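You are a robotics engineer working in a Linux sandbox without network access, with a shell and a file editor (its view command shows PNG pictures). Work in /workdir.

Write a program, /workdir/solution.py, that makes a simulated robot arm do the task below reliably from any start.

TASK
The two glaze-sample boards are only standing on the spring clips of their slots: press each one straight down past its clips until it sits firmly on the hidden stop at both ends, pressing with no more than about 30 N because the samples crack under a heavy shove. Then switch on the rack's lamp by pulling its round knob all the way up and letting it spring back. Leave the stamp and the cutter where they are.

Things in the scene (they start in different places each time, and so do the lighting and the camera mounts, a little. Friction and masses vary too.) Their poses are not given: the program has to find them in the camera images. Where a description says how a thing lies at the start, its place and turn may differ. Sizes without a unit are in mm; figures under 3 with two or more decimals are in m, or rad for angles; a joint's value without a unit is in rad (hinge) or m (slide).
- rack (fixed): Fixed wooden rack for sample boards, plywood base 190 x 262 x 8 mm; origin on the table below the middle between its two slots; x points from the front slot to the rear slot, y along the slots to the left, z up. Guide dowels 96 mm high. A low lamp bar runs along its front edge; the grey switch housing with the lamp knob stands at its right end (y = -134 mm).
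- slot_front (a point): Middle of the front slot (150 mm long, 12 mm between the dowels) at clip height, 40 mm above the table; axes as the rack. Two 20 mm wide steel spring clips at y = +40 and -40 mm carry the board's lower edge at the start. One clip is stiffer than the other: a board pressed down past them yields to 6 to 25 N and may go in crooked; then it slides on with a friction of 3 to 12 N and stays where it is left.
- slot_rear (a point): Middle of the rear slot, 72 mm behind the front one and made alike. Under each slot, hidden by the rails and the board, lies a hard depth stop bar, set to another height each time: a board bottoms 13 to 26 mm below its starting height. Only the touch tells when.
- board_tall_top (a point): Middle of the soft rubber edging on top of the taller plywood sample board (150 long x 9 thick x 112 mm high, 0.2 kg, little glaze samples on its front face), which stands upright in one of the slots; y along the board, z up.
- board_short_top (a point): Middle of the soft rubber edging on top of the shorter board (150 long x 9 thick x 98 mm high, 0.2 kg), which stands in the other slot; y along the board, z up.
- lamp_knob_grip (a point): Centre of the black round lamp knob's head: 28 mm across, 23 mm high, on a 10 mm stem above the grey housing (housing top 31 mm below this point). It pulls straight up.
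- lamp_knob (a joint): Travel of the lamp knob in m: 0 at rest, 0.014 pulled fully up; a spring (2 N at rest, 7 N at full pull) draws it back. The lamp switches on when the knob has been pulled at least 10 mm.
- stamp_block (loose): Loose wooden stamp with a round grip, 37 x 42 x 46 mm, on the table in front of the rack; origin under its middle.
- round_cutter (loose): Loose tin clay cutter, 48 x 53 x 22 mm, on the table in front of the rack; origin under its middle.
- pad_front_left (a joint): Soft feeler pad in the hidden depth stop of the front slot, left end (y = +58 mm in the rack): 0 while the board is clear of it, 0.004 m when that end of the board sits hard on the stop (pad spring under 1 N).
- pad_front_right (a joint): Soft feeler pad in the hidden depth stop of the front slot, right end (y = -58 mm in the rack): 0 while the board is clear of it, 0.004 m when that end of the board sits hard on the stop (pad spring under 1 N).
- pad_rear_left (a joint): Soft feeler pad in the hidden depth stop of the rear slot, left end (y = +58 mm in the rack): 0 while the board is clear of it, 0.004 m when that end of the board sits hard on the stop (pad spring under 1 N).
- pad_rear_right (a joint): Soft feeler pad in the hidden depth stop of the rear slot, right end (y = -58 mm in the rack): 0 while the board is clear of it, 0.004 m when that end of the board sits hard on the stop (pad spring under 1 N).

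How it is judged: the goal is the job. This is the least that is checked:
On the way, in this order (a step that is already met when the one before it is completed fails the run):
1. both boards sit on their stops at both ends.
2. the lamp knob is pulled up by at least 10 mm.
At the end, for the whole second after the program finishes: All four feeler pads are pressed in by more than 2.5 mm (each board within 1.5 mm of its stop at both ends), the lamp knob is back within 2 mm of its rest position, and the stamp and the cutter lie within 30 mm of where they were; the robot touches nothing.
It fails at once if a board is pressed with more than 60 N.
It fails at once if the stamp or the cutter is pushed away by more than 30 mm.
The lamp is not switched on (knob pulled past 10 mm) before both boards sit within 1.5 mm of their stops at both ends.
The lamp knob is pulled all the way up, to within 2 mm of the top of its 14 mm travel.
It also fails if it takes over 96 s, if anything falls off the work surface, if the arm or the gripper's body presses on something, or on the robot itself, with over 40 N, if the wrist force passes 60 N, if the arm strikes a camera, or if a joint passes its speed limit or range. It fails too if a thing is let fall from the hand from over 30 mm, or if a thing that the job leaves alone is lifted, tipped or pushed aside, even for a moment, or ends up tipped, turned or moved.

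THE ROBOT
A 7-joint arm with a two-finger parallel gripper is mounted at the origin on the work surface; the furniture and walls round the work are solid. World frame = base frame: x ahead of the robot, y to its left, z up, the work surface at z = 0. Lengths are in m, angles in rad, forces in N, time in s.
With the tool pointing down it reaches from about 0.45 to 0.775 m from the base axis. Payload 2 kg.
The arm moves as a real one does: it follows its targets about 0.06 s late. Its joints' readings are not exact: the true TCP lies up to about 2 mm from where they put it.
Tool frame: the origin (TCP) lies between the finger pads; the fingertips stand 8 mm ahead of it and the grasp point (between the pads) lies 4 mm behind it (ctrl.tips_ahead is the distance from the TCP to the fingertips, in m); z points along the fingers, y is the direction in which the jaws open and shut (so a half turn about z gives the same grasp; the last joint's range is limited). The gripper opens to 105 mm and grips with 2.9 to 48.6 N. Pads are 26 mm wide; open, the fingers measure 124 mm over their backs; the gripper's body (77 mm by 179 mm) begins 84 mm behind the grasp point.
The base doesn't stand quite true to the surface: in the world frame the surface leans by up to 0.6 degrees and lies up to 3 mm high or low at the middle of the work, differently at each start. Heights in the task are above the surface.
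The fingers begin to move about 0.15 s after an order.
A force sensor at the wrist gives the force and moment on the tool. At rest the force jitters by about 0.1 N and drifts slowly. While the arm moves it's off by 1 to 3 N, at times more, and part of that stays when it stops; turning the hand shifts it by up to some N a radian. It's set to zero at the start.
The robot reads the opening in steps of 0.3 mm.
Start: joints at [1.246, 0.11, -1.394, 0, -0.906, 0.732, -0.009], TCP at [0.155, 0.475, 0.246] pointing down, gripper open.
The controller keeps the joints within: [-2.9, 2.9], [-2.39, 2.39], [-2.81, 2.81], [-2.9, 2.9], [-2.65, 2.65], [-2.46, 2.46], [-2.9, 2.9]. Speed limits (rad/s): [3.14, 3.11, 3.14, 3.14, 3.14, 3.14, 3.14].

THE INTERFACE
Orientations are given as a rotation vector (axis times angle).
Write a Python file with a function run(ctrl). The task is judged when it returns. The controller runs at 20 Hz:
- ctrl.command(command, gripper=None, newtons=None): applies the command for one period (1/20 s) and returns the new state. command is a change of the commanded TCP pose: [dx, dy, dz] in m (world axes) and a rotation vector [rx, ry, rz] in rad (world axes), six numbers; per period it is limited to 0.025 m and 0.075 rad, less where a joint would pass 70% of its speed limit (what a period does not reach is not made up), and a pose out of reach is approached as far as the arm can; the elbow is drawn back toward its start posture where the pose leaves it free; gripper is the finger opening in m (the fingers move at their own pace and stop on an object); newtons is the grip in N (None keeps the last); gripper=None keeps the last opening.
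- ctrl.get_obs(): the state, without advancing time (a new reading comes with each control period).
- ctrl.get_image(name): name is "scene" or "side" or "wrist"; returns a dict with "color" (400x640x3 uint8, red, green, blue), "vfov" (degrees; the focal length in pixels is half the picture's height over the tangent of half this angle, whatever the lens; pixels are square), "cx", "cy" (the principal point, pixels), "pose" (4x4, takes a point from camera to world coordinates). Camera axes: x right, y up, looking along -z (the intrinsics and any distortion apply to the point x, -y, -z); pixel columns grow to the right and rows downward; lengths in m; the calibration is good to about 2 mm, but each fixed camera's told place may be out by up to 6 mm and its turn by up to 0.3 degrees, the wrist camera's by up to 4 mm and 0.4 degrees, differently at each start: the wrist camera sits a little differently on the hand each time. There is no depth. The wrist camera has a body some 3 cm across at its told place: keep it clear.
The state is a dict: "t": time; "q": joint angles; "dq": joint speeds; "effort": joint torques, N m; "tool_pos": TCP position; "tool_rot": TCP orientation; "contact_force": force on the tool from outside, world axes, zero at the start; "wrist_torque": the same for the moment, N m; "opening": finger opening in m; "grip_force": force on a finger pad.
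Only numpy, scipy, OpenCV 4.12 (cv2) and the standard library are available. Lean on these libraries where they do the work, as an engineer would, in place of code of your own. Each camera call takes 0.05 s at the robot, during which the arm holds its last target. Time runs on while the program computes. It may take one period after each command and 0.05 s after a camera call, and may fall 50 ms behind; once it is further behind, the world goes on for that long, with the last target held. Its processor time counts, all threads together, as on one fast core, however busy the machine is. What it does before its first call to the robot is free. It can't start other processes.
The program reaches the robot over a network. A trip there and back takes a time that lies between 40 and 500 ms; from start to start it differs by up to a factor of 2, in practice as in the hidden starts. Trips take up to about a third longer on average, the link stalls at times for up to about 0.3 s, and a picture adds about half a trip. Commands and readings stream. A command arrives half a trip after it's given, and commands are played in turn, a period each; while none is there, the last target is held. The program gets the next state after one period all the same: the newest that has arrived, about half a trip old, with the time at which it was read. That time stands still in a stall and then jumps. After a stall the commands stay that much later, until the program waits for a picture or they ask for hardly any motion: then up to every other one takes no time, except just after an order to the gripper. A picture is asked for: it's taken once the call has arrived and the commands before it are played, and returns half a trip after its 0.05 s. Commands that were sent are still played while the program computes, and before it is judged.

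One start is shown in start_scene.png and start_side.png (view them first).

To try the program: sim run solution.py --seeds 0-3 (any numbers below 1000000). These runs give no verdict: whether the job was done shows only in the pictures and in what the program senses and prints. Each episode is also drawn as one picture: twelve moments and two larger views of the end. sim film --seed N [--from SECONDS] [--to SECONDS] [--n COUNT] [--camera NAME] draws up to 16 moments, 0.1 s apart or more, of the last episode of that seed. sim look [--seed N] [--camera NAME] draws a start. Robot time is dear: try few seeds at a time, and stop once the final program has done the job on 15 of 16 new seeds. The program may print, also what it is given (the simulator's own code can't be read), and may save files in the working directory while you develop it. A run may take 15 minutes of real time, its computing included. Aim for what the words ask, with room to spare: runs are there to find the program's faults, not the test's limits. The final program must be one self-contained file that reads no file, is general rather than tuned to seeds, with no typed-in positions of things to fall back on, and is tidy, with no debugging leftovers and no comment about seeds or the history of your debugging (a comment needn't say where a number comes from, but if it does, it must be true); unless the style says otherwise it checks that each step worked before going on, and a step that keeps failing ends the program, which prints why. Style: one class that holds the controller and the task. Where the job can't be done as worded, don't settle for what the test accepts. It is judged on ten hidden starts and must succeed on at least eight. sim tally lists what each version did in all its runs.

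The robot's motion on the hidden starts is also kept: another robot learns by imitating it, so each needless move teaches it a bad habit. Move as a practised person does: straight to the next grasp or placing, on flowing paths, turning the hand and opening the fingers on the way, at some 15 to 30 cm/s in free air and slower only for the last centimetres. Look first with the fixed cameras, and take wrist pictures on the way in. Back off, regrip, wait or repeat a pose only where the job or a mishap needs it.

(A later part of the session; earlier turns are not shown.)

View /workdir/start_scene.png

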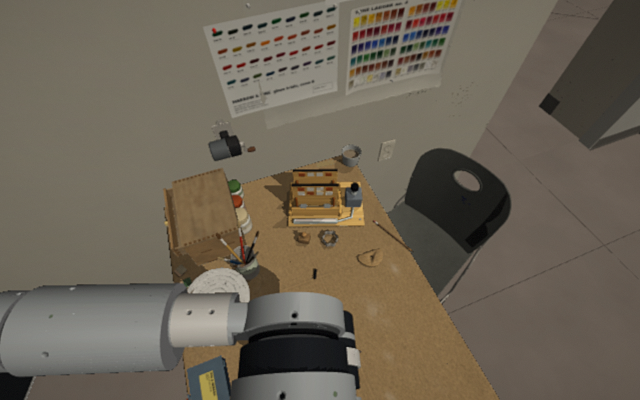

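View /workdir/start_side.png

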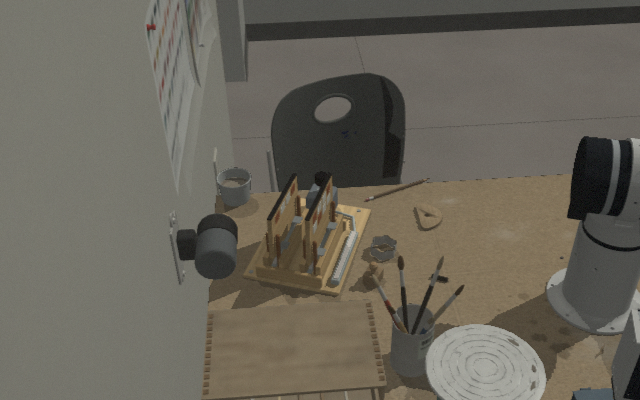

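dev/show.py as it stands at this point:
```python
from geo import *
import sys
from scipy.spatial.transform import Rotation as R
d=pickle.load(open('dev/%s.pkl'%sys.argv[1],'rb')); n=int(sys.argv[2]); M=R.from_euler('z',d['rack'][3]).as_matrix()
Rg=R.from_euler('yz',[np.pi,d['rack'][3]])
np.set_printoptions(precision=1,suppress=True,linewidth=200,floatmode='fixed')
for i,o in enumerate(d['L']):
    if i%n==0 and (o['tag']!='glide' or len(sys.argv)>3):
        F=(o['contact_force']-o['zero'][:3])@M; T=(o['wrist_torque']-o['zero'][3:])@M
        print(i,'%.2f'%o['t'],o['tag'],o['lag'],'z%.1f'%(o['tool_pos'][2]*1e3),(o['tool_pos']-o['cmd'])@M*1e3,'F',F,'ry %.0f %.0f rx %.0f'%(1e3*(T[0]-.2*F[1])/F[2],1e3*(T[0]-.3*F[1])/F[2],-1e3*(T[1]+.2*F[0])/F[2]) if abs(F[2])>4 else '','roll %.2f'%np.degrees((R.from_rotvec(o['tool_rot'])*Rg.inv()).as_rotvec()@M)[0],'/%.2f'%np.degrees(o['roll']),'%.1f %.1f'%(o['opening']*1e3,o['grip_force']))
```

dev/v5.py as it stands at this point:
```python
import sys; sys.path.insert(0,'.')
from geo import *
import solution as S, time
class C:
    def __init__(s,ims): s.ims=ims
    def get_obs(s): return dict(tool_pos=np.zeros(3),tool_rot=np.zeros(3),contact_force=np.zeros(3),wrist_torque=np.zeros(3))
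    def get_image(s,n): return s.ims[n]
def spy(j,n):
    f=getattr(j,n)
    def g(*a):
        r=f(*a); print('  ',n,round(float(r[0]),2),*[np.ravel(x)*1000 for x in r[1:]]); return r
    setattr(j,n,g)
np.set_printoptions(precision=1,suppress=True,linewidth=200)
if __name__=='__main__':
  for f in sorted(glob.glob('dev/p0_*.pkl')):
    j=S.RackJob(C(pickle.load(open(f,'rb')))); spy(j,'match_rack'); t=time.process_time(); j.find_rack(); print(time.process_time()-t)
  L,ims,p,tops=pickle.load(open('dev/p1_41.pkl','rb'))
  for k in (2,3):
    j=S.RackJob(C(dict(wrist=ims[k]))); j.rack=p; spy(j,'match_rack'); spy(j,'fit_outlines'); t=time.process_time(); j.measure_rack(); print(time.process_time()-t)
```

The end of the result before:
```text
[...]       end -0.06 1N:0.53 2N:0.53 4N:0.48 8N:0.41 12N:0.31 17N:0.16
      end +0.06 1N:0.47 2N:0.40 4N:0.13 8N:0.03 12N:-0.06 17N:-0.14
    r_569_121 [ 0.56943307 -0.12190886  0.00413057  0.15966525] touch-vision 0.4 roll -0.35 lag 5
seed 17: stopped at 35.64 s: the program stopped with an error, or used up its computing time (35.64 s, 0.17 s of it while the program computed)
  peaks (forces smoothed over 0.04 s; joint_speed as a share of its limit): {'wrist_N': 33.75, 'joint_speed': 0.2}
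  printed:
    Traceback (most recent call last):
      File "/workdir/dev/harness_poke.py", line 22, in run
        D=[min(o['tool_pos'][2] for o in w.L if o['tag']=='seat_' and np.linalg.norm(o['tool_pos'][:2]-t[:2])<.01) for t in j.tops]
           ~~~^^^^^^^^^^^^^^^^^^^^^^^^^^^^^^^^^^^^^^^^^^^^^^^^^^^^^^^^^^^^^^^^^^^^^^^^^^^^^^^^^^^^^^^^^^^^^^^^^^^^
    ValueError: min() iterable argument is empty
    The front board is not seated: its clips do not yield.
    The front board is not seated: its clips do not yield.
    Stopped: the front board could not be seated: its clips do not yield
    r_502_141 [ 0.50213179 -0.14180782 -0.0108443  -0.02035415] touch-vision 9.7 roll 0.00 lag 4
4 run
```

```bash
cd /workdir; python3 dev/show.py r_502_141 2 | head -70;  python3 dev/show.py r_502_141 30 | tail -18; python3 dev/show.py r_569_121 1 | head -85
cat > dev/v7.py <<'E'
from v5 import *
import scipy.optimize
def ls(*a,**k):
    r=scipy.optimize.least_squares(*a,**k); print('     ',r.x[:8]*1000,r.x[8:],r.cost,r.nfev); return r
S.least_squares=ls
d=pickle.load(open('dev/%s.pkl'%sys.argv[1],'rb')); ims=dict(d['I'][:3])
j=S.RackJob(C(ims)); spy(j,'match_rack'); spy(j,'fit_outlines'); j.find_rack(); j.measure_rack()
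I=cv2.resize((255*(ims['wrist']['color'][40:260,200:590]/255)**.6).astype(np.uint8),None,fx=4,fy=4,interpolation=cv2.INTER_CUBIC)
cv2.imwrite('dev/a.png',I[...,::-1])
E
python3 dev/v7.py r_502_141
```

View /workdir/dev/a.png

```text
74 4.42 seat_ 4 z152.3 [-1.1  0.9  7.9] F [ 0.2 -0.3  2.7]  roll 0.03 /0.00 105.2 1.3
76 4.56 seat_ 4 z145.3 [-1.1  0.7  2.4] F [-0.6 -0.2  2.6]  roll 0.04 /0.00 105.2 1.5
78 4.66 seat_ 4 z144.9 [-0.7  0.6  3.5] F [-1.1  1.1  3.1]  roll 0.02 /0.00 105.2 1.6
80 4.74 seat_ 4 z144.3 [-0.1  0.4  4.2] F [-1.8  1.0 11.1] ry 63 55 rx 7 roll -0.01 /0.00 105.2 5.7
82 4.86 seat_ 4 z144.1 [0.6 0.2 4.1] F [-3.3  0.7 19.4] ry 67 63 rx 7 roll -0.03 /0.00 105.2 9.7
84 4.96 seat_ 4 z144.0 [0.6 0.2 4.3] F [-3.9  1.0 21.7] ry 64 59 rx 5 roll -0.04 /0.00 105.2 10.9
86 5.06 seat_ 4 z144.0 [0.7 0.2 4.9] F [-4.4  1.0 21.7] ry 65 61 rx 7 roll -0.04 /0.00 105.2 10.9
88 5.16 seat_ 4 z143.9 [0.7 0.2 4.9] F [-5.0  0.8 25.9] ry 62 59 rx 8 roll -0.04 /0.00 105.2 13.0
90 5.25 seat_ 4 z143.8 [0.7 0.2 4.9] F [-5.4  1.0 27.5] ry 59 55 rx 6 roll -0.04 /0.00 105.2 13.8
92 5.36 seat_ 4 z143.8 [0.7 0.2 4.9] F [-5.6  0.9 27.4] ry 59 55 rx 7 roll -0.04 /0.00 105.2 13.8
94 5.46 seat_ 4 z143.8 [0.7 0.2 4.9] F [-5.7  1.0 27.6] ry 59 55 rx 7 roll -0.04 /0.00 105.2 13.8
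96 5.55 seat_ 4 z143.8 [0.7 0.2 5.0] F [-5.8  1.0 27.6] ry 60 56 rx 7 roll -0.04 /0.00 105.2 13.8
98 5.66 seat_ 4 z143.8 [0.8 0.2 5.0] F [-5.8  1.1 27.4] ry 60 56 rx 7 roll -0.04 /0.00 105.2 13.7
100 5.76 seat_ 4 z143.8 [0.8 0.2 5.1] F [-5.8  1.2 27.4] ry 59 55 rx 7 roll -0.04 /0.00 105.2 13.7
102 5.86 seat_ 4 z143.8 [0.8 0.2 5.1] F [-5.9  1.3 27.5] ry 58 53 rx 7 roll -0.05 /0.00 105.2 13.7
104 5.92 seat_ 4 z143.8 [0.8 0.2 5.1] F [-6.1  1.1 27.3] ry 60 56 rx 7 roll -0.04 /0.00 105.2 13.7
106 5.92 seat_ 5 z143.8 [0.8 0.2 5.2] F [-6.1  1.1 27.3] ry 60 56 rx 7 roll -0.04 /0.00 105.2 13.7
108 6.16 seat_ 6 z143.8 [0.8 0.2 5.2] F [-6.1  1.2 27.4] ry 60 56 rx 7 roll -0.04 /0.00 105.2 13.7
110 6.26 seat_ 6 z143.8 [0.8 0.2 5.2] F [-6.3  1.2 30.3] ry 57 53 rx 7 roll -0.05 /0.00 105.2 15.2
112 6.36 seat_ 5 z143.8 [0.8 0.2 5.1] F [-6.5  1.2 30.3] ry 56 52 rx 7 roll -0.05 /0.00 105.2 15.1
114 6.45 seat_ 5 z143.8 [0.8 0.2 5.1] F [-6.6  1.1 30.4] ry 57 54 rx 8 roll -0.05 /0.00 105.2 15.2
116 6.55 seat_ 5 z143.8 [0.8 0.2 5.1] F [-6.7  1.2 30.5] ry 56 52 rx 8 roll -0.05 /0.00 105.2 15.3
118 6.66 seat_ 5 z143.8 [0.8 0.2 5.1] F [-6.7  1.4 30.6] ry 56 51 rx 8 roll -0.05 /0.00 105.2 15.3
120 6.76 seat_ 5 z143.8 [0.8 0.2 5.1] F [-6.7  1.2 30.8] ry 57 53 rx 7 roll -0.05 /0.00 105.2 15.4
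122 6.85 seat_ 4 z143.8 [0.8 0.2 5.1] F [-6.8  1.2 30.8] ry 56 52 rx 8 roll -0.05 /0.00 105.2 15.4
124 6.94 seat_ 4 z143.8 [0.8 0.2 5.1] F [-6.7  1.3 31.0] ry 55 51 rx 7 roll -0.05 /0.00 105.2 15.5
126 7.06 seat_ 4 z143.8 [0.8 0.2 5.1] F [-6.8  1.4 31.0] ry 56 51 rx 7 roll -0.05 /0.00 105.2 15.5
128 7.15 seat_ 4 z143.8 [0.8 0.2 5.1] F [-7.0  1.4 31.1] ry 56 51 rx 8 roll -0.05 /0.00 105.2 15.5
130 7.26 seat_ 4 z143.8 [0.8 0.2 5.1] F [-7.0  1.1 31.2] ry 57 53 rx 7 roll -0.05 /0.00 105.2 15.6
132 7.36 seat_ 4 z143.8 [0.8 0.2 5.1] F [-6.9  1.2 31.1] ry 57 53 rx 7 roll -0.05 /0.00 105.2 15.6
134 7.46 seat_ 4 z143.8 [0.8 0.2 5.1] F [-6.9  1.3 31.2] ry 56 52 rx 6 roll -0.05 /0.00 105.2 15.7
136 7.56 seat_ 4 z143.8 [0.8 0.2 5.1] F [-6.8  1.4 31.1] ry 56 51 rx 6 roll -0.05 /0.00 105.2 15.7
138 7.66 seat_ 4 z143.8 [0.8 0.2 5.1] F [-6.9  1.3 31.4] ry 56 52 rx 6 roll -0.05 /0.00 105.2 15.7
140 7.75 seat_ 4 z143.8 [0.8 0.2 5.1] F [-7.2  1.3 31.6] ry 56 52 rx 7 roll -0.05 /0.00 105.2 15.8
142 7.86 seat_ 4 z143.8 [0.8 0.2 5.1] F [-7.1  1.3 31.5] ry 56 52 rx 7 roll -0.05 /0.00 105.2 15.8
144 7.96 seat_ 4 z143.8 [0.9 0.2 5.1] F [-7.1  1.4 31.5] ry 57 52 rx 8 roll -0.05 /0.00 105.2 15.8
146 8.06 seat_ 4 z143.8 [0.9 0.1 5.1] F [-7.0  1.4 31.6] ry 56 52 rx 7 roll -0.05 /0.00 105.2 15.8
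148 8.15 seat_ 4 z143.8 [0.9 0.2 5.1] F [-7.1  1.4 31.8] ry 56 51 rx 7 roll -0.05 /0.00 105.2 15.8
150 8.25 seat_ 4 z143.8 [0.9 0.2 5.1] F [-7.2  1.5 31.6] ry 56 51 rx 7 roll -0.05 /0.00 105.2 15.9
152 8.36 seat_ 4 z143.8 [0.9 0.2 5.1] F [-7.3  1.4 31.7] ry 56 51 rx 8 roll -0.05 /0.00 105.2 15.9
154 8.46 seat_ 4 z143.8 [0.9 0.2 5.1] F [-7.1  1.4 31.7] ry 57 52 rx 7 roll -0.05 /0.00 105.2 15.9
156 8.56 seat_ 4 z143.8 [0.9 0.2 5.1] F [-7.2  1.3 31.8] ry 57 53 rx 8 roll -0.05 /0.00 105.2 15.9
158 8.66 seat_ 4 z143.8 [0.9 0.2 5.1] F [-7.2  1.6 32.0] ry 55 50 rx 7 roll -0.05 /0.00 105.2 16.0
160 8.76 seat_ 4 z143.8 [0.9 0.2 5.1] F [-7.2  1.6 31.8] ry 55 51 rx 7 roll -0.05 /0.00 105.2 16.0
162 8.85 seat_ 4 z143.8 [0.9 0.2 5.1] F [-7.3  1.5 32.0] ry 56 51 rx 7 roll -0.05 /0.00 105.2 16.0
164 8.96 seat_ 4 z143.8 [0.9 0.2 5.1] F [-7.3  1.5 32.0] ry 56 51 rx 7 roll -0.05 /0.00 105.2 16.0
166 9.04 seat_ 4 z143.8 [0.9 0.2 5.1] F [-7.2  1.6 32.2] ry 55 50 rx 6 roll -0.05 /0.00 105.2 16.0
168 9.16 seat_ 4 z143.8 [0.9 0.1 5.1] F [-7.3  1.5 31.9] ry 56 51 rx 6 roll -0.05 /0.00 105.2 16.1
170 9.26 seat_ 4 z143.8 [0.9 0.1 5.1] F [-7.4  1.5 32.2] ry 55 51 rx 7 roll -0.05 /0.00 105.2 16.1
172 9.36 seat_ 4 z143.8 [0.9 0.1 5.1] F [-7.4  1.5 32.1] ry 56 51 rx 7 roll -0.05 /0.00 105.2 16.1
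174 9.46 seat_ 4 z143.8 [0.9 0.1 5.1] F [-7.3  1.6 32.2] ry 55 50 rx 6 roll -0.05 /0.00 105.2 16.1
176 9.55 seat_ 4 z143.8 [0.9 0.1 5.1] F [-7.4  1.6 32.3] ry 55 50 rx 7 roll -0.05 /0.00 105.2 16.1
178 9.64 seat_ 4 z143.8 [0.9 0.2 5.1] F [-7.4  1.6 32.2] ry 55 50 rx 7 roll -0.05 /0.00 105.2 16.1
180 9.76 seat_ 4 z143.8 [0.9 0.1 5.1] F [-7.4  1.6 32.3] ry 55 50 rx 7 roll -0.05 /0.00 105.2 16.2
182 9.86 seat_ 4 z143.8 [0.9 0.1 5.1] F [-7.4  1.5 32.2] ry 56 51 rx 7 roll -0.05 /0.00 105.2 16.2
184 9.95 seat_ 4 z143.8 [0.9 0.2 5.1] F [-7.6  1.4 32.3] ry 56 51 rx 7 roll -0.05 /0.00 105.2 16.2
186 10.06 seat_ 4 z143.7 [0.9 0.1 5.1] F [-7.5  1.3 32.4] ry 56 52 rx 7 roll -0.05 /0.00 105.2 16.2
188 10.16 seat_ 4 z143.8 [0.9 0.1 5.1] F [-7.4  1.5 32.3] ry 55 51 rx 7 roll -0.05 /0.00 105.2 16.2
190 10.26 seat_ 4 z143.8 [0.9 0.1 5.1] F [-7.4  1.5 32.4] ry 56 51 rx 7 roll -0.05 /0.00 105.2 16.2
192 10.34 seat_ 4 z143.7 [0.9 0.1 5.1] F [-7.4  1.6 32.4] ry 55 50 rx 7 roll -0.05 /0.00 105.2 16.2
194 10.45 seat_ 4 z143.7 [0.9 0.2 5.1] F [-7.5  1.6 32.4] ry 56 51 rx 6 roll -0.05 /0.00 105.2 16.2
196 10.56 seat_ 4 z143.8 [0.9 0.1 5.1] F [-7.5  1.5 32.4] ry 55 51 rx 7 roll -0.05 /0.00 105.2 16.3
198 10.64 seat_ 4 z143.7 [0.9 0.1 5.1] F [-7.6  1.5 32.5] ry 56 51 rx 7 roll -0.05 /0.00 105.2 16.3
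200 10.76 seat_ 4 z143.7 [0.9 0.1 5.1] F [-7.5  1.4 32.6] ry 56 51 rx 6 roll -0.05 /0.00 105.2 16.3
202 10.86 seat_ 4 z143.8 [0.9 0.1 5.1] F [-7.5  1.4 32.7] ry 56 51 rx 6 roll -0.05 /0.00 105.2 16.3
204 10.96 seat_ 4 z143.7 [0.9 0.1 5.1] F [-7.5  1.4 32.7] ry 56 52 rx 6 roll -0.05 /0.00 105.2 16.3
206 11.05 seat_ 4 z143.7 [0.9 0.2 5.1] F [-7.6  1.5 32.5] ry 56 52 rx 7 roll -0.05 /0.00 105.2 16.3
208 11.14 seat_ 4 z143.8 [0.9 0.1 5.1] F [-7.6  1.5 32.7] ry 55 50 rx 7 roll -0.05 /0.00 105.2 16.3
210 11.25 seat_ 4 z143.7 [0.9 0.1 5.1] F [-7.5  1.5 32.7] ry 56 51 rx 6 roll -0.05 /0.00 105.2 16.3
212 11.36 seat_ 4 z143.7 [0.9 0.1 5.1] F [-7.6  1.7 32.7] ry 55 50 rx 7 roll -0.05 /0.00 105.2 16.3
150 8.25 seat_ 4 z143.8 [0.9 0.2 5.1] F [-7.2  1.5 31.6] ry 56 51 rx 7 roll -0.05 /0.00 105.2 15.9
180 9.76 seat_ 4 z143.8 [0.9 0.1 5.1] F [-7.4  1.6 32.3] ry 55 50 rx 7 roll -0.05 /0.00 105.2 16.2
210 11.25 seat_ 4 z143.7 [0.9 0.1 5.1] F [-7.5  1.5 32.7] ry 56 51 rx 6 roll -0.05 /0.00 105.2 16.3
240 12.76 seat_ 4 z143.7 [0.9 0.1 5.1] F [-7.8  1.6 32.9] ry 55 50 rx 7 roll -0.05 /0.00 105.2 16.4
270 14.25 seat_ 4 z143.7 [0.9 0.1 5.1] F [-7.7  1.6 32.8] ry 55 51 rx 7 roll -0.05 /0.00 105.2 16.4
300 15.75 seat_ 4 z143.7 [0.9 0.2 5.1] F [-7.7  1.6 32.9] ry 55 50 rx 7 roll -0.05 /0.00 105.2 16.4
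330 17.25 seat_ 4 z143.7 [0.9 0.1 5.1] F [-7.8  1.6 32.9] ry 55 50 rx 7 roll -0.05 /0.00 105.2 16.4
360 18.76 seat_ 4 z143.7 [0.9 0.1 5.1] F [-7.8  1.6 32.8] ry 55 50 rx 7 roll -0.05 /0.00 105.2 16.4
390 20.26 seat_ 4 z149.9 [-0.1  0.4  3.8] F [ 0.3 -0.3  0.7]  roll -0.02 /0.00 105.2 0.0
420 21.74 seat_ 4 z143.8 [ 1.8 -0.1  5.6] F [-3.3  2.5 28.3] ry 64 55 rx 7 roll -0.04 /0.00 105.2 14.1
450 23.25 seat_ 5 z143.8 [ 1.8 -0.2  5.6] F [-3.5  3.0 28.0] ry 63 52 rx 5 roll -0.04 /0.00 105.2 14.0
480 24.75 seat_ 4 z143.8 [ 1.8 -0.2  5.6] F [-3.6  3.0 28.1] ry 63 52 rx 5 roll -0.04 /0.00 105.2 14.0
510 26.25 seat_ 4 z143.8 [ 1.8 -0.2  5.6] F [-3.5  3.1 28.2] ry 63 52 rx 5 roll -0.04 /0.00 105.2 14.0
540 27.75 seat_ 4 z143.8 [ 1.8 -0.2  5.6] F [-3.6  3.0 28.1] ry 63 52 rx 6 roll -0.04 /0.00 105.2 14.0
570 29.24 seat_ 4 z143.8 [ 1.8 -0.2  5.6] F [-3.5  3.1 28.1] ry 62 51 rx 5 roll -0.04 /0.00 105.2 14.0
600 30.76 seat_ 4 z143.8 [ 1.8 -0.2  5.6] F [-3.6  3.0 28.0] ry 63 52 rx 6 roll -0.04 /0.00 105.2 14.0
630 32.26 seat_ 4 z143.8 [ 1.8 -0.2  5.6] F [-3.5  3.1 28.1] ry 63 52 rx 5 roll -0.04 /0.00 105.2 14.0
660 33.75 seat_ 4 z143.8 [ 1.8 -0.2  5.7] F [-3.4  3.1 28.1] ry 63 52 rx 4 roll -0.04 /0.00 105.2 14.0
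75 4.54 seat_ 5 z165.0 [-0.5  0.8  4.9] F [ 1.0 -0.3 -0.3]  roll 0.05 /0.00 105.2 0.0
76 4.59 seat_ 5 z161.8 [-0.5  0.7  1.7] F [-0.1 -0.8 -1.2]  roll 0.04 /0.00 105.2 0.0
77 4.62 seat_ 5 z160.6 [-0.4  0.6  1.2] F [-0.6 -0.7 -0.6]  roll 0.03 /0.00 105.2 0.0
78 4.67 seat_ 5 z160.0 [-0.3  0.4  1.4] F [-0.6  0.0 -0.5]  roll 0.02 /0.00 105.2 0.0
79 4.75 seat_ 5 z160.1 [-0.0  0.3  2.2] F [-0.6  0.2 -0.0]  roll -0.00 /0.00 105.2 0.0
80 4.79 seat_ 5 z160.1 [0.3 0.1 3.0] F [-0.1  0.1  0.1]  roll -0.03 /0.00 105.2 0.0
81 4.84 seat_ 5 z160.0 [ 0.7 -0.1  3.6] F [ 0.2 -0.2 -0.2]  roll -0.06 /0.00 105.2 0.0
82 4.88 seat_ 5 z159.6 [ 0.7 -0.1  4.0] F [-0.2 -0.3 -0.4]  roll -0.07 /0.00 105.2 0.0
83 4.93 seat_ 5 z159.0 [ 0.6 -0.1  4.1] F [-0.2 -0.2 -0.4]  roll -0.07 /0.00 105.2 0.0
84 4.99 seat_ 5 z158.1 [ 0.5 -0.1  3.9] F [-0.4 -0.3 -0.5]  roll -0.06 /0.00 105.2 0.0
85 5.04 seat_ 5 z157.1 [ 0.4 -0.0  3.7] F [ 0.3 -0.5 -0.2]  roll -0.05 /0.00 105.2 0.0
86 5.09 seat_ 5 z156.1 [0.2 0.0 3.5] F [-0.0  0.5 -0.4]  roll -0.04 /0.00 105.2 0.0
87 5.14 seat_ 5 z155.2 [0.2 0.0 3.3] F [ 0.2 -0.0  0.2]  roll -0.04 /0.00 105.2 0.0
88 5.18 seat_ 5 z154.5 [0.2 0.1 3.4] F [ 0.0 -0.0 -0.0]  roll -0.03 /0.00 105.2 0.0
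89 5.22 seat_ 5 z153.8 [0.1 0.1 3.4] F [-0.4 -0.2 -0.0]  roll -0.03 /0.00 105.2 0.0
90 5.29 seat_ 5 z152.8 [0.1 0.1 3.1] F [-0.2  0.2 -0.3]  roll -0.03 /0.00 105.2 0.0
91 5.34 seat_ 5 z152.0 [0.1 0.1 3.1] F [-0.3  0.4  0.2]  roll -0.03 /0.00 105.2 0.0
92 5.39 seat_ 5 z151.2 [0.1 0.1 3.1] F [-0.3 -0.3 -0.5]  roll -0.03 /0.00 105.2 0.0
93 5.42 seat_ 5 z150.9 [ 0.4 -0.1  3.6] F [-0.6 -0.2  4.8] ry -68 -65 rx 21 roll -0.05 /0.00 105.2 2.5
94 5.49 seat_ 5 z150.7 [ 1.0 -0.3  3.5] F [-0.2  0.9  7.5] ry -14 -27 rx 5 roll -0.09 /0.00 105.2 3.8
95 5.54 seat_ 5 z150.6 [ 1.3 -0.4  3.6] F [-0.3  1.7 11.4] ry 2 -13 rx 5 roll -0.10 /0.00 105.2 5.7
96 5.59 seat_ 5 z150.5 [ 1.5 -0.5  3.6] F [-0.2  2.2 13.3] ry 19 2 rx 4 roll -0.12 /0.00 105.2 6.7
97 5.64 seat_ 5 z150.4 [ 1.6 -0.5  4.0] F [-0.3  2.2 13.6] ry 24 8 rx 5 roll -0.13 /0.00 105.2 6.8
98 5.69 seat_ 5 z150.4 [ 1.7 -0.5  4.5] F [-0.3  1.7 14.3] ry 21 9 rx 4 roll -0.13 /0.00 105.2 7.2
99 5.74 seat_ 5 z150.4 [ 2.1 -0.5  5.1] F [-0.1  1.7 14.3] ry 25 13 rx 2 roll -0.13 /0.00 105.2 7.2
100 5.80 seat_ 5 z150.3 [ 2.3 -0.5  5.3] F [-0.3  2.0 16.3] ry 23 11 rx 4 roll -0.13 /0.00 105.2 8.1
101 5.82 seat_ 5 z150.3 [ 2.4 -0.5  5.3] F [-0.6  1.6 16.5] ry 28 18 rx 5 roll -0.14 /0.00 105.2 8.4
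102 5.89 seat_ 5 z149.6 [ 2.3 -0.6  4.6] F [-0.6  0.4 11.3] ry 10 7 rx 2 roll -0.15 /0.00 105.2 5.8
103 5.94 seat_ 5 z148.5 [ 2.2 -0.5  4.2] F [-0.7 -0.6  7.7] ry -12 -4 rx 9 roll -0.14 /0.00 105.2 4.1
104 5.97 seat_ 5 z147.8 [ 1.9 -0.4  4.3] F [-0.9 -0.6  6.3] ry -44 -35 rx 9 roll -0.12 /0.00 105.2 3.3
105 6.03 seat_ 5 z147.0 [ 1.4 -0.3  4.2] F [-0.8 -1.5  4.8] ry -35 -4 rx 4 roll -0.08 /0.00 105.2 2.6
106 6.08 seat_ 5 z146.5 [ 1.3 -0.2  4.5] F [-0.8 -1.3  4.9] ry -29 -2 rx 4 roll -0.07 /0.00 105.2 2.4
107 6.14 seat_ 5 z145.4 [0.9 0.0 4.2] F [-1.4 -1.1  3.7]  roll -0.04 /0.00 105.2 1.9
108 6.19 seat_ 5 z144.4 [0.6 0.1 3.5] F [-0.9 -0.4  2.4]  roll -0.02 /0.00 105.2 1.4
109 6.24 seat_ 5 z143.2 [0.5 0.2 3.1] F [-0.0 -0.4  2.0]  roll -0.01 /0.00 105.2 1.1
110 6.29 seat_ 5 z142.2 [0.4 0.3 2.8] F [0.0 0.0 2.3]  roll -0.00 /0.00 105.2 1.1
111 6.34 seat_ 5 z141.4 [0.3 0.3 2.8] F [ 0.2 -0.4  2.3]  roll 0.01 /0.00 105.2 1.1
112 6.37 seat_ 5 z141.1 [0.3 0.3 2.5] F [ 0.2 -0.4  2.4]  roll 0.01 /0.00 105.2 1.1
113 6.37 seat_ 5 z141.1 [0.3 0.3 2.5] F [ 0.2 -0.4  2.4]  roll 0.01 /0.00 105.2 1.1
114 6.49 seat_ 6 z139.5 [0.3 0.3 0.9] F [ 0.6 -0.4  2.2]  roll 0.01 /0.00 105.2 1.2
115 6.53 seat_ 6 z139.1 [0.3 0.3 0.9] F [ 0.1 -0.4  2.1]  roll 0.01 /0.00 105.2 1.2
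116 6.59 seat_ 6 z139.0 [0.2 0.3 1.3] F [ 0.3 -0.2  2.2]  roll 0.01 /0.00 105.2 1.1
117 6.64 seat_ 6 z139.0 [0.2 0.3 1.8] F [ 0.3 -0.3  2.2]  roll 0.01 /0.00 105.2 1.1
118 6.69 seat_ 6 z139.0 [0.3 0.3 2.4] F [0.0 0.1 2.2]  roll 0.01 /0.00 105.2 1.2
119 6.74 seat_ 6 z138.8 [0.3 0.3 2.6] F [0.2 0.1 2.5]  roll -0.00 /0.00 105.2 1.4
120 6.78 seat_ 5 z138.3 [0.4 0.3 2.2] F [0.3 0.2 2.6]  roll -0.00 /0.00 105.2 1.5
121 6.85 seat_ 5 z137.4 [0.4 0.3 1.3] F [0.4 0.1 3.0]  roll -0.00 /0.00 105.2 1.6
122 6.89 seat_ 5 z136.9 [0.4 0.3 1.1] F [ 0.4 -0.1  3.0]  roll 0.00 /0.00 105.2 1.6
123 6.92 seat_ 5 z136.6 [0.3 0.3 1.4] F [ 0.6 -0.4  3.2]  roll 0.00 /0.00 105.2 1.5
124 6.98 seat_ 5 z136.5 [0.3 0.3 1.8] F [ 0.4 -0.1  3.5]  roll 0.01 /0.00 105.2 1.6
125 7.04 seat_ 5 z136.4 [0.4 0.3 2.2] F [0.6 0.2 3.0]  roll 0.00 /0.00 105.2 1.6
126 7.09 seat_ 5 z136.0 [0.4 0.3 2.5] F [0.6 0.1 3.2]  roll 0.00 /0.00 105.2 1.7
127 7.13 seat_ 5 z135.6 [0.4 0.3 2.1] F [0.4 0.7 4.3] ry -20 -36 rx 11 roll 0.00 /0.00 105.2 2.3
128 7.19 seat_ 5 z135.5 [0.6 0.3 2.0] F [0.2 2.8 9.6] ry -13 -43 rx 5 roll -0.00 /0.00 105.2 4.9
129 7.24 seat_ 5 z135.4 [0.6 0.3 2.0] F [ 0.1  3.5 11.1] ry -11 -43 rx 5 roll -0.01 /0.00 105.2 5.6
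130 7.29 seat_ 5 z135.4 [0.6 0.3 2.0] F [ 0.1  3.6 11.3] ry -9 -41 rx 2 roll -0.01 /0.00 105.2 5.7
131 7.35 seat_ 5 z135.4 [0.6 0.3 2.2] F [ 0.1  3.7 11.4] ry -8 -40 rx 2 roll -0.01 /0.00 105.2 5.7
132 7.39 seat_ 5 z135.4 [0.6 0.3 2.5] F [ 0.1  3.7 11.2] ry -9 -42 rx 2 roll -0.01 /0.00 105.2 5.7
133 7.45 seat_ 5 z135.4 [0.7 0.3 2.8] F [-0.1  3.7 11.4] ry -6 -38 rx 3 roll -0.01 /0.00 105.2 5.7
134 7.49 seat_ 5 z135.4 [0.7 0.3 3.0] F [-0.3  4.1 11.4] ry -11 -46 rx 3 roll -0.01 /0.00 105.2 5.8
135 7.54 seat_ 5 z135.4 [0.7 0.3 3.0] F [-0.6  4.1 13.8] ry -10 -40 rx 6 roll -0.01 /0.00 105.2 7.0
136 7.59 seat_ 5 z135.3 [0.7 0.3 2.9] F [-0.7  4.7 15.9] ry -12 -42 rx 6 roll -0.01 /-0.05 105.2 8.0
137 7.64 seat_ 5 z135.3 [0.7 0.3 2.9] F [-0.7  4.9 16.4] ry -13 -43 rx 4 roll -0.01 /-0.11 105.2 8.3
138 7.69 seat_ 5 z135.3 [0.7 0.3 2.9] F [-0.6  5.0 16.8] ry -13 -43 rx 1 roll -0.01 /-0.17 105.2 8.5
139 7.75 seat_ 5 z135.3 [0.7 0.3 2.9] F [-1.0  5.3 18.7] ry -11 -40 rx 3 roll -0.02 /-0.23 105.2 9.4
140 7.79 seat_ 5 z135.2 [0.7 0.3 2.9] F [-1.4  6.0 20.3] ry -12 -42 rx 3 roll -0.02 /-0.29 105.2 10.1
141 7.84 seat_ 5 z135.2 [0.8 0.3 2.8] F [-1.4  6.3 21.5] ry -13 -43 rx 3 roll -0.02 /-0.34 105.2 10.9
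142 7.88 seat_ 5 z135.2 [0.8 0.3 2.8] F [-1.5  6.3 22.9] ry -11 -39 rx 2 roll -0.02 /-0.40 105.2 11.5
143 7.94 seat_ 5 z135.1 [0.8 0.3 2.8] F [-1.8  7.2 24.6] ry -12 -41 rx 1 roll -0.02 /-0.46 105.2 12.4
144 7.94 seat_ 5 z135.1 [0.8 0.3 2.8] F [-1.8  7.2 24.6] ry -12 -41 rx 1 roll -0.02 /-0.51 105.2 12.4
145 7.94 seat_ 6 z135.1 [0.8 0.3 2.8] F [-1.8  7.2 24.6] ry -12 -41 rx 1 roll -0.02 /-0.51 105.2 12.4
146 7.94 seat_ 7 z135.1 [0.8 0.3 2.8] F [-1.8  7.2 24.6] ry -12 -41 rx 1 roll -0.02 /-0.51 105.2 12.4
147 8.15 seat_ 8 z135.1 [0.9 0.3 2.7] F [-2.1  8.4 28.6] ry -13 -42 rx 3 roll -0.03 /-0.51 105.2 14.3
148 8.19 seat_ 8 z135.1 [0.9 0.2 2.7] F [-1.9  8.4 28.6] ry -12 -41 rx 1 roll -0.03 /-0.55 105.2 14.4
149 8.24 seat_ 8 z135.1 [0.9 0.2 2.7] F [-2.2  8.4 28.8] ry -11 -40 rx 1 roll -0.03 /-0.58 105.2 14.4
150 8.27 seat_ 8 z135.0 [1.0 0.2 2.7] F [-2.1  8.7 28.4] ry -12 -43 rx 3 roll -0.04 /-0.62 105.2 14.3
151 8.35 seat_ 8 z135.0 [1.0 0.2 2.7] F [-2.2  9.1 29.2] ry -13 -44 rx 2 roll -0.04 /-0.66 105.2 14.7
152 8.39 seat_ 7 z135.0 [1.1 0.3 2.6] F [-2.8  7.4 31.7] ry -12 -36 rx 5 roll -0.05 /-0.70 105.2 15.7
153 8.45 seat_ 7 z135.0 [1.4 0.3 2.6] F [-2.4  8.3 31.3] ry -12 -38 rx 4 roll -0.09 /-0.73 105.2 15.8
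154 8.50 seat_ 7 z134.9 [1.6 0.3 2.5] F [-2.4  8.4 32.0] ry -11 -37 rx 4 roll -0.13 /-0.77 105.2 16.2
155 8.53 seat_ 7 z134.9 [1.7 0.3 2.5] F [-2.3  8.0 32.5] ry -7 -31 rx 4 roll -0.15 /-0.80 105.2 16.4
156 8.59 seat_ 7 z134.9 [1.8 0.3 2.5] F [-2.4  8.2 33.7] ry -4 -28 rx 4 roll -0.19 /-0.83 105.2 16.9
157 8.64 seat_ 7 z134.9 [1.8 0.3 2.5] F [-2.3  8.1 34.4] ry -1 -24 rx 3 roll -0.22 /-0.86 105.2 17.3
158 8.68 seat_ 7 z134.9 [1.8 0.3 2.5] F [-2.4  7.8 33.3] ry 2 -21 rx 4 roll -0.25 /-0.89 105.2 16.7
159 8.73 seat_ 7 z134.9 [1.8 0.4 2.5] F [-2.1  7.5 33.1] ry 6 -16 rx 3 roll -0.28 /-0.91 105.2 16.7
   match_rack 0.97 [ 500. -136.    0.    0.]
   match_rack 0.81 [ 492. -132.    0.    0.]
   match_rack 1.0 [ 502.  -142.     0.   -52.4]
      [ 502.1 -142.2   -8.7  -19.7   -3.1    0.     1.4    0. ] [-0.8 -0.1 -1.9] 96.02535605602687 12
      [ 502.  -142.6  -12.6  -20.5   -4.2   -2.4    1.4    2.5] [-0.7 -0.  -2.2] 67.82903322413915 12
      [ 501.7 -143.7  -14.6  -20.5   -4.5   -1.9    1.6    2.9] [-0.6  0.  -2.1] 45.11034761273189 12
      [ 501.3 -144.7  -16.9  -20.2   -4.8   -0.6    1.9    3.2] [-0.6  0.1 -1.5] 35.08820249539112 9
   fit_outlines 298.38 [909.1] [ 501.3 -144.7  -16.9  -20.2] [ 460.5 -144.5  135.1  539.3 -142.3  121.1  498.6 -278.7   75.1]
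   match_rack 0.98 [ 500.  -140.     0.   -26.2]
      [ 502.6 -137.5   -2.1  -19.9   -5.8   -1.9    1.3    0.9] [-0.6 -0.7 -2.9] 96.85772009423565 12
      [ 502.4 -140.6   -8.2  -20.4   -7.5   -0.9    1.3    5.3] [-0.5 -0.5 -2.5] 76.00672678483716 12
      [ 502.1 -141.8  -10.7  -20.5   -7.9   -0.7    1.5    7. ] [-0.4 -0.5 -2.2] 53.71207368333413 9
      [ 502.1 -141.8  -10.8  -20.4   -8.    -0.7    1.5    7. ] [-0.4 -0.5 -1.7] 42.977447503367955 6
   fit_outlines 268.91 [928.6] [ 502.1 -141.8  -10.8  -20.4] [ 458.1 -141.6  127.2  539.8 -135.6  141.2  499.4 -275.8   81.2]
Traceback (most recent call last):
  File "/workdir/dev/show.py", line 10, in <module>
    print(i,'%.2f'%o['t'],o['tag'],o['lag'],'z%.1f'%(o['tool_pos'][2]*1e3),(o['tool_pos']-o['cmd'])@M*1e3,'F',F,'ry %.0f %.0f rx %.0f'%(1e3*(T[0]-.2*F[1])/F[2],1e3*(T[0]-.3*F[1])/F[2],-1e3*(T[1]+.2*F[0])/F[2]) if abs(F[2])>4 else '','roll %.2f'%np.degrees((R.from_rotvec(o['tool_rot'])*Rg.inv()).as_rotvec()@M)[0],'/%.2f'%np.degrees(o['roll']),'%.1f %.1f'%(o['opening']*1e3,o['grip_force']))
    ~~~~~^^^^^^^^^^^^^^^^^^^^^^^^^^^^^^^^^^^^^^^^^^^^^^^^^^^^^^^^^^^^^^^^^^^^^^^^^^^^^^^^^^^^^^^^^^^^^^^^^^^^^^^^^^^^^^^^^^^^^^^^^^^^^^^^^^^^^^^^^^^^^^^^^^^^^^^^^^^^^^^^^^^^^^^^^^^^^^^^^^^^^^^^^^^^^^^^^^^^^^^^^^^^^^^^^^^^^^^^^^^^^^^^^^^^^^^^^^^^^^^^^^^^^^^^^^^^^^^^^^^^^^^^^^^^^^^^^^^^^^^^^^^^^^^^^^^^^^^^^^^^^^^^^^^^^^^^^^^^^^^^^^^^^^^^^^^^^^^^^^^^^^^^^^^^^^^^^^^^^^^^^^^^^^^^^^^^^^^^^^^^^^
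BrokenPipeError: [Errno 32] Broken pipe
Traceback (most recent call last):
  File "/workdir/dev/show.py", line 10, in <module>
    print(i,'%.2f'%o['t'],o['tag'],o['lag'],'z%.1f'%(o['tool_pos'][2]*1e3),(o['tool_pos']-o['cmd'])@M*1e3,'F',F,'ry %.0f %.0f rx %.0f'%(1e3*(T[0]-.2*F[1])/F[2],1e3*(T[0]-.3*F[1])/F[2],-1e3*(T[1]+.2*F[0])/F[2]) if abs(F[2])>4 else '','roll %.2f'%np.degrees((R.from_rotvec(o['tool_rot'])*Rg.inv()).as_rotvec()@M)[0],'/%.2f'%np.degrees(o['roll']),'%.1f %.1f'%(o['opening']*1e3,o['grip_force']))
    ~~~~~^^^^^^^^^^^^^^^^^^^^^^^^^^^^^^^^^^^^^^^^^^^^^^^^^^^^^^^^^^^^^^^^^^^^^^^^^^^^^^^^^^^^^^^^^^^^^^^^^^^^^^^^^^^^^^^^^^^^^^^^^^^^^^^^^^^^^^^^^^^^^^^^^^^^^^^^^^^^^^^^^^^^^^^^^^^^^^^^^^^^^^^^^^^^^^^^^^^^^^^^^^^^^^^^^^^^^^^^^^^^^^^^^^^^^^^^^^^^^^^^^^^^^^^^^^^^^^^^^^^^^^^^^^^^^^^^^^^^^^^^^^^^^^^^^^^^^^^^^^^^^^^^^^^^^^^^^^^^^^^^^^^^^^^^^^^^^^^^^^^^^^^^^^^^^^^^^^^^^^^^^^^^^^^^^^^^^^^^^^^^^^
BrokenPipeError: [Errno 32] Broken pipe
```

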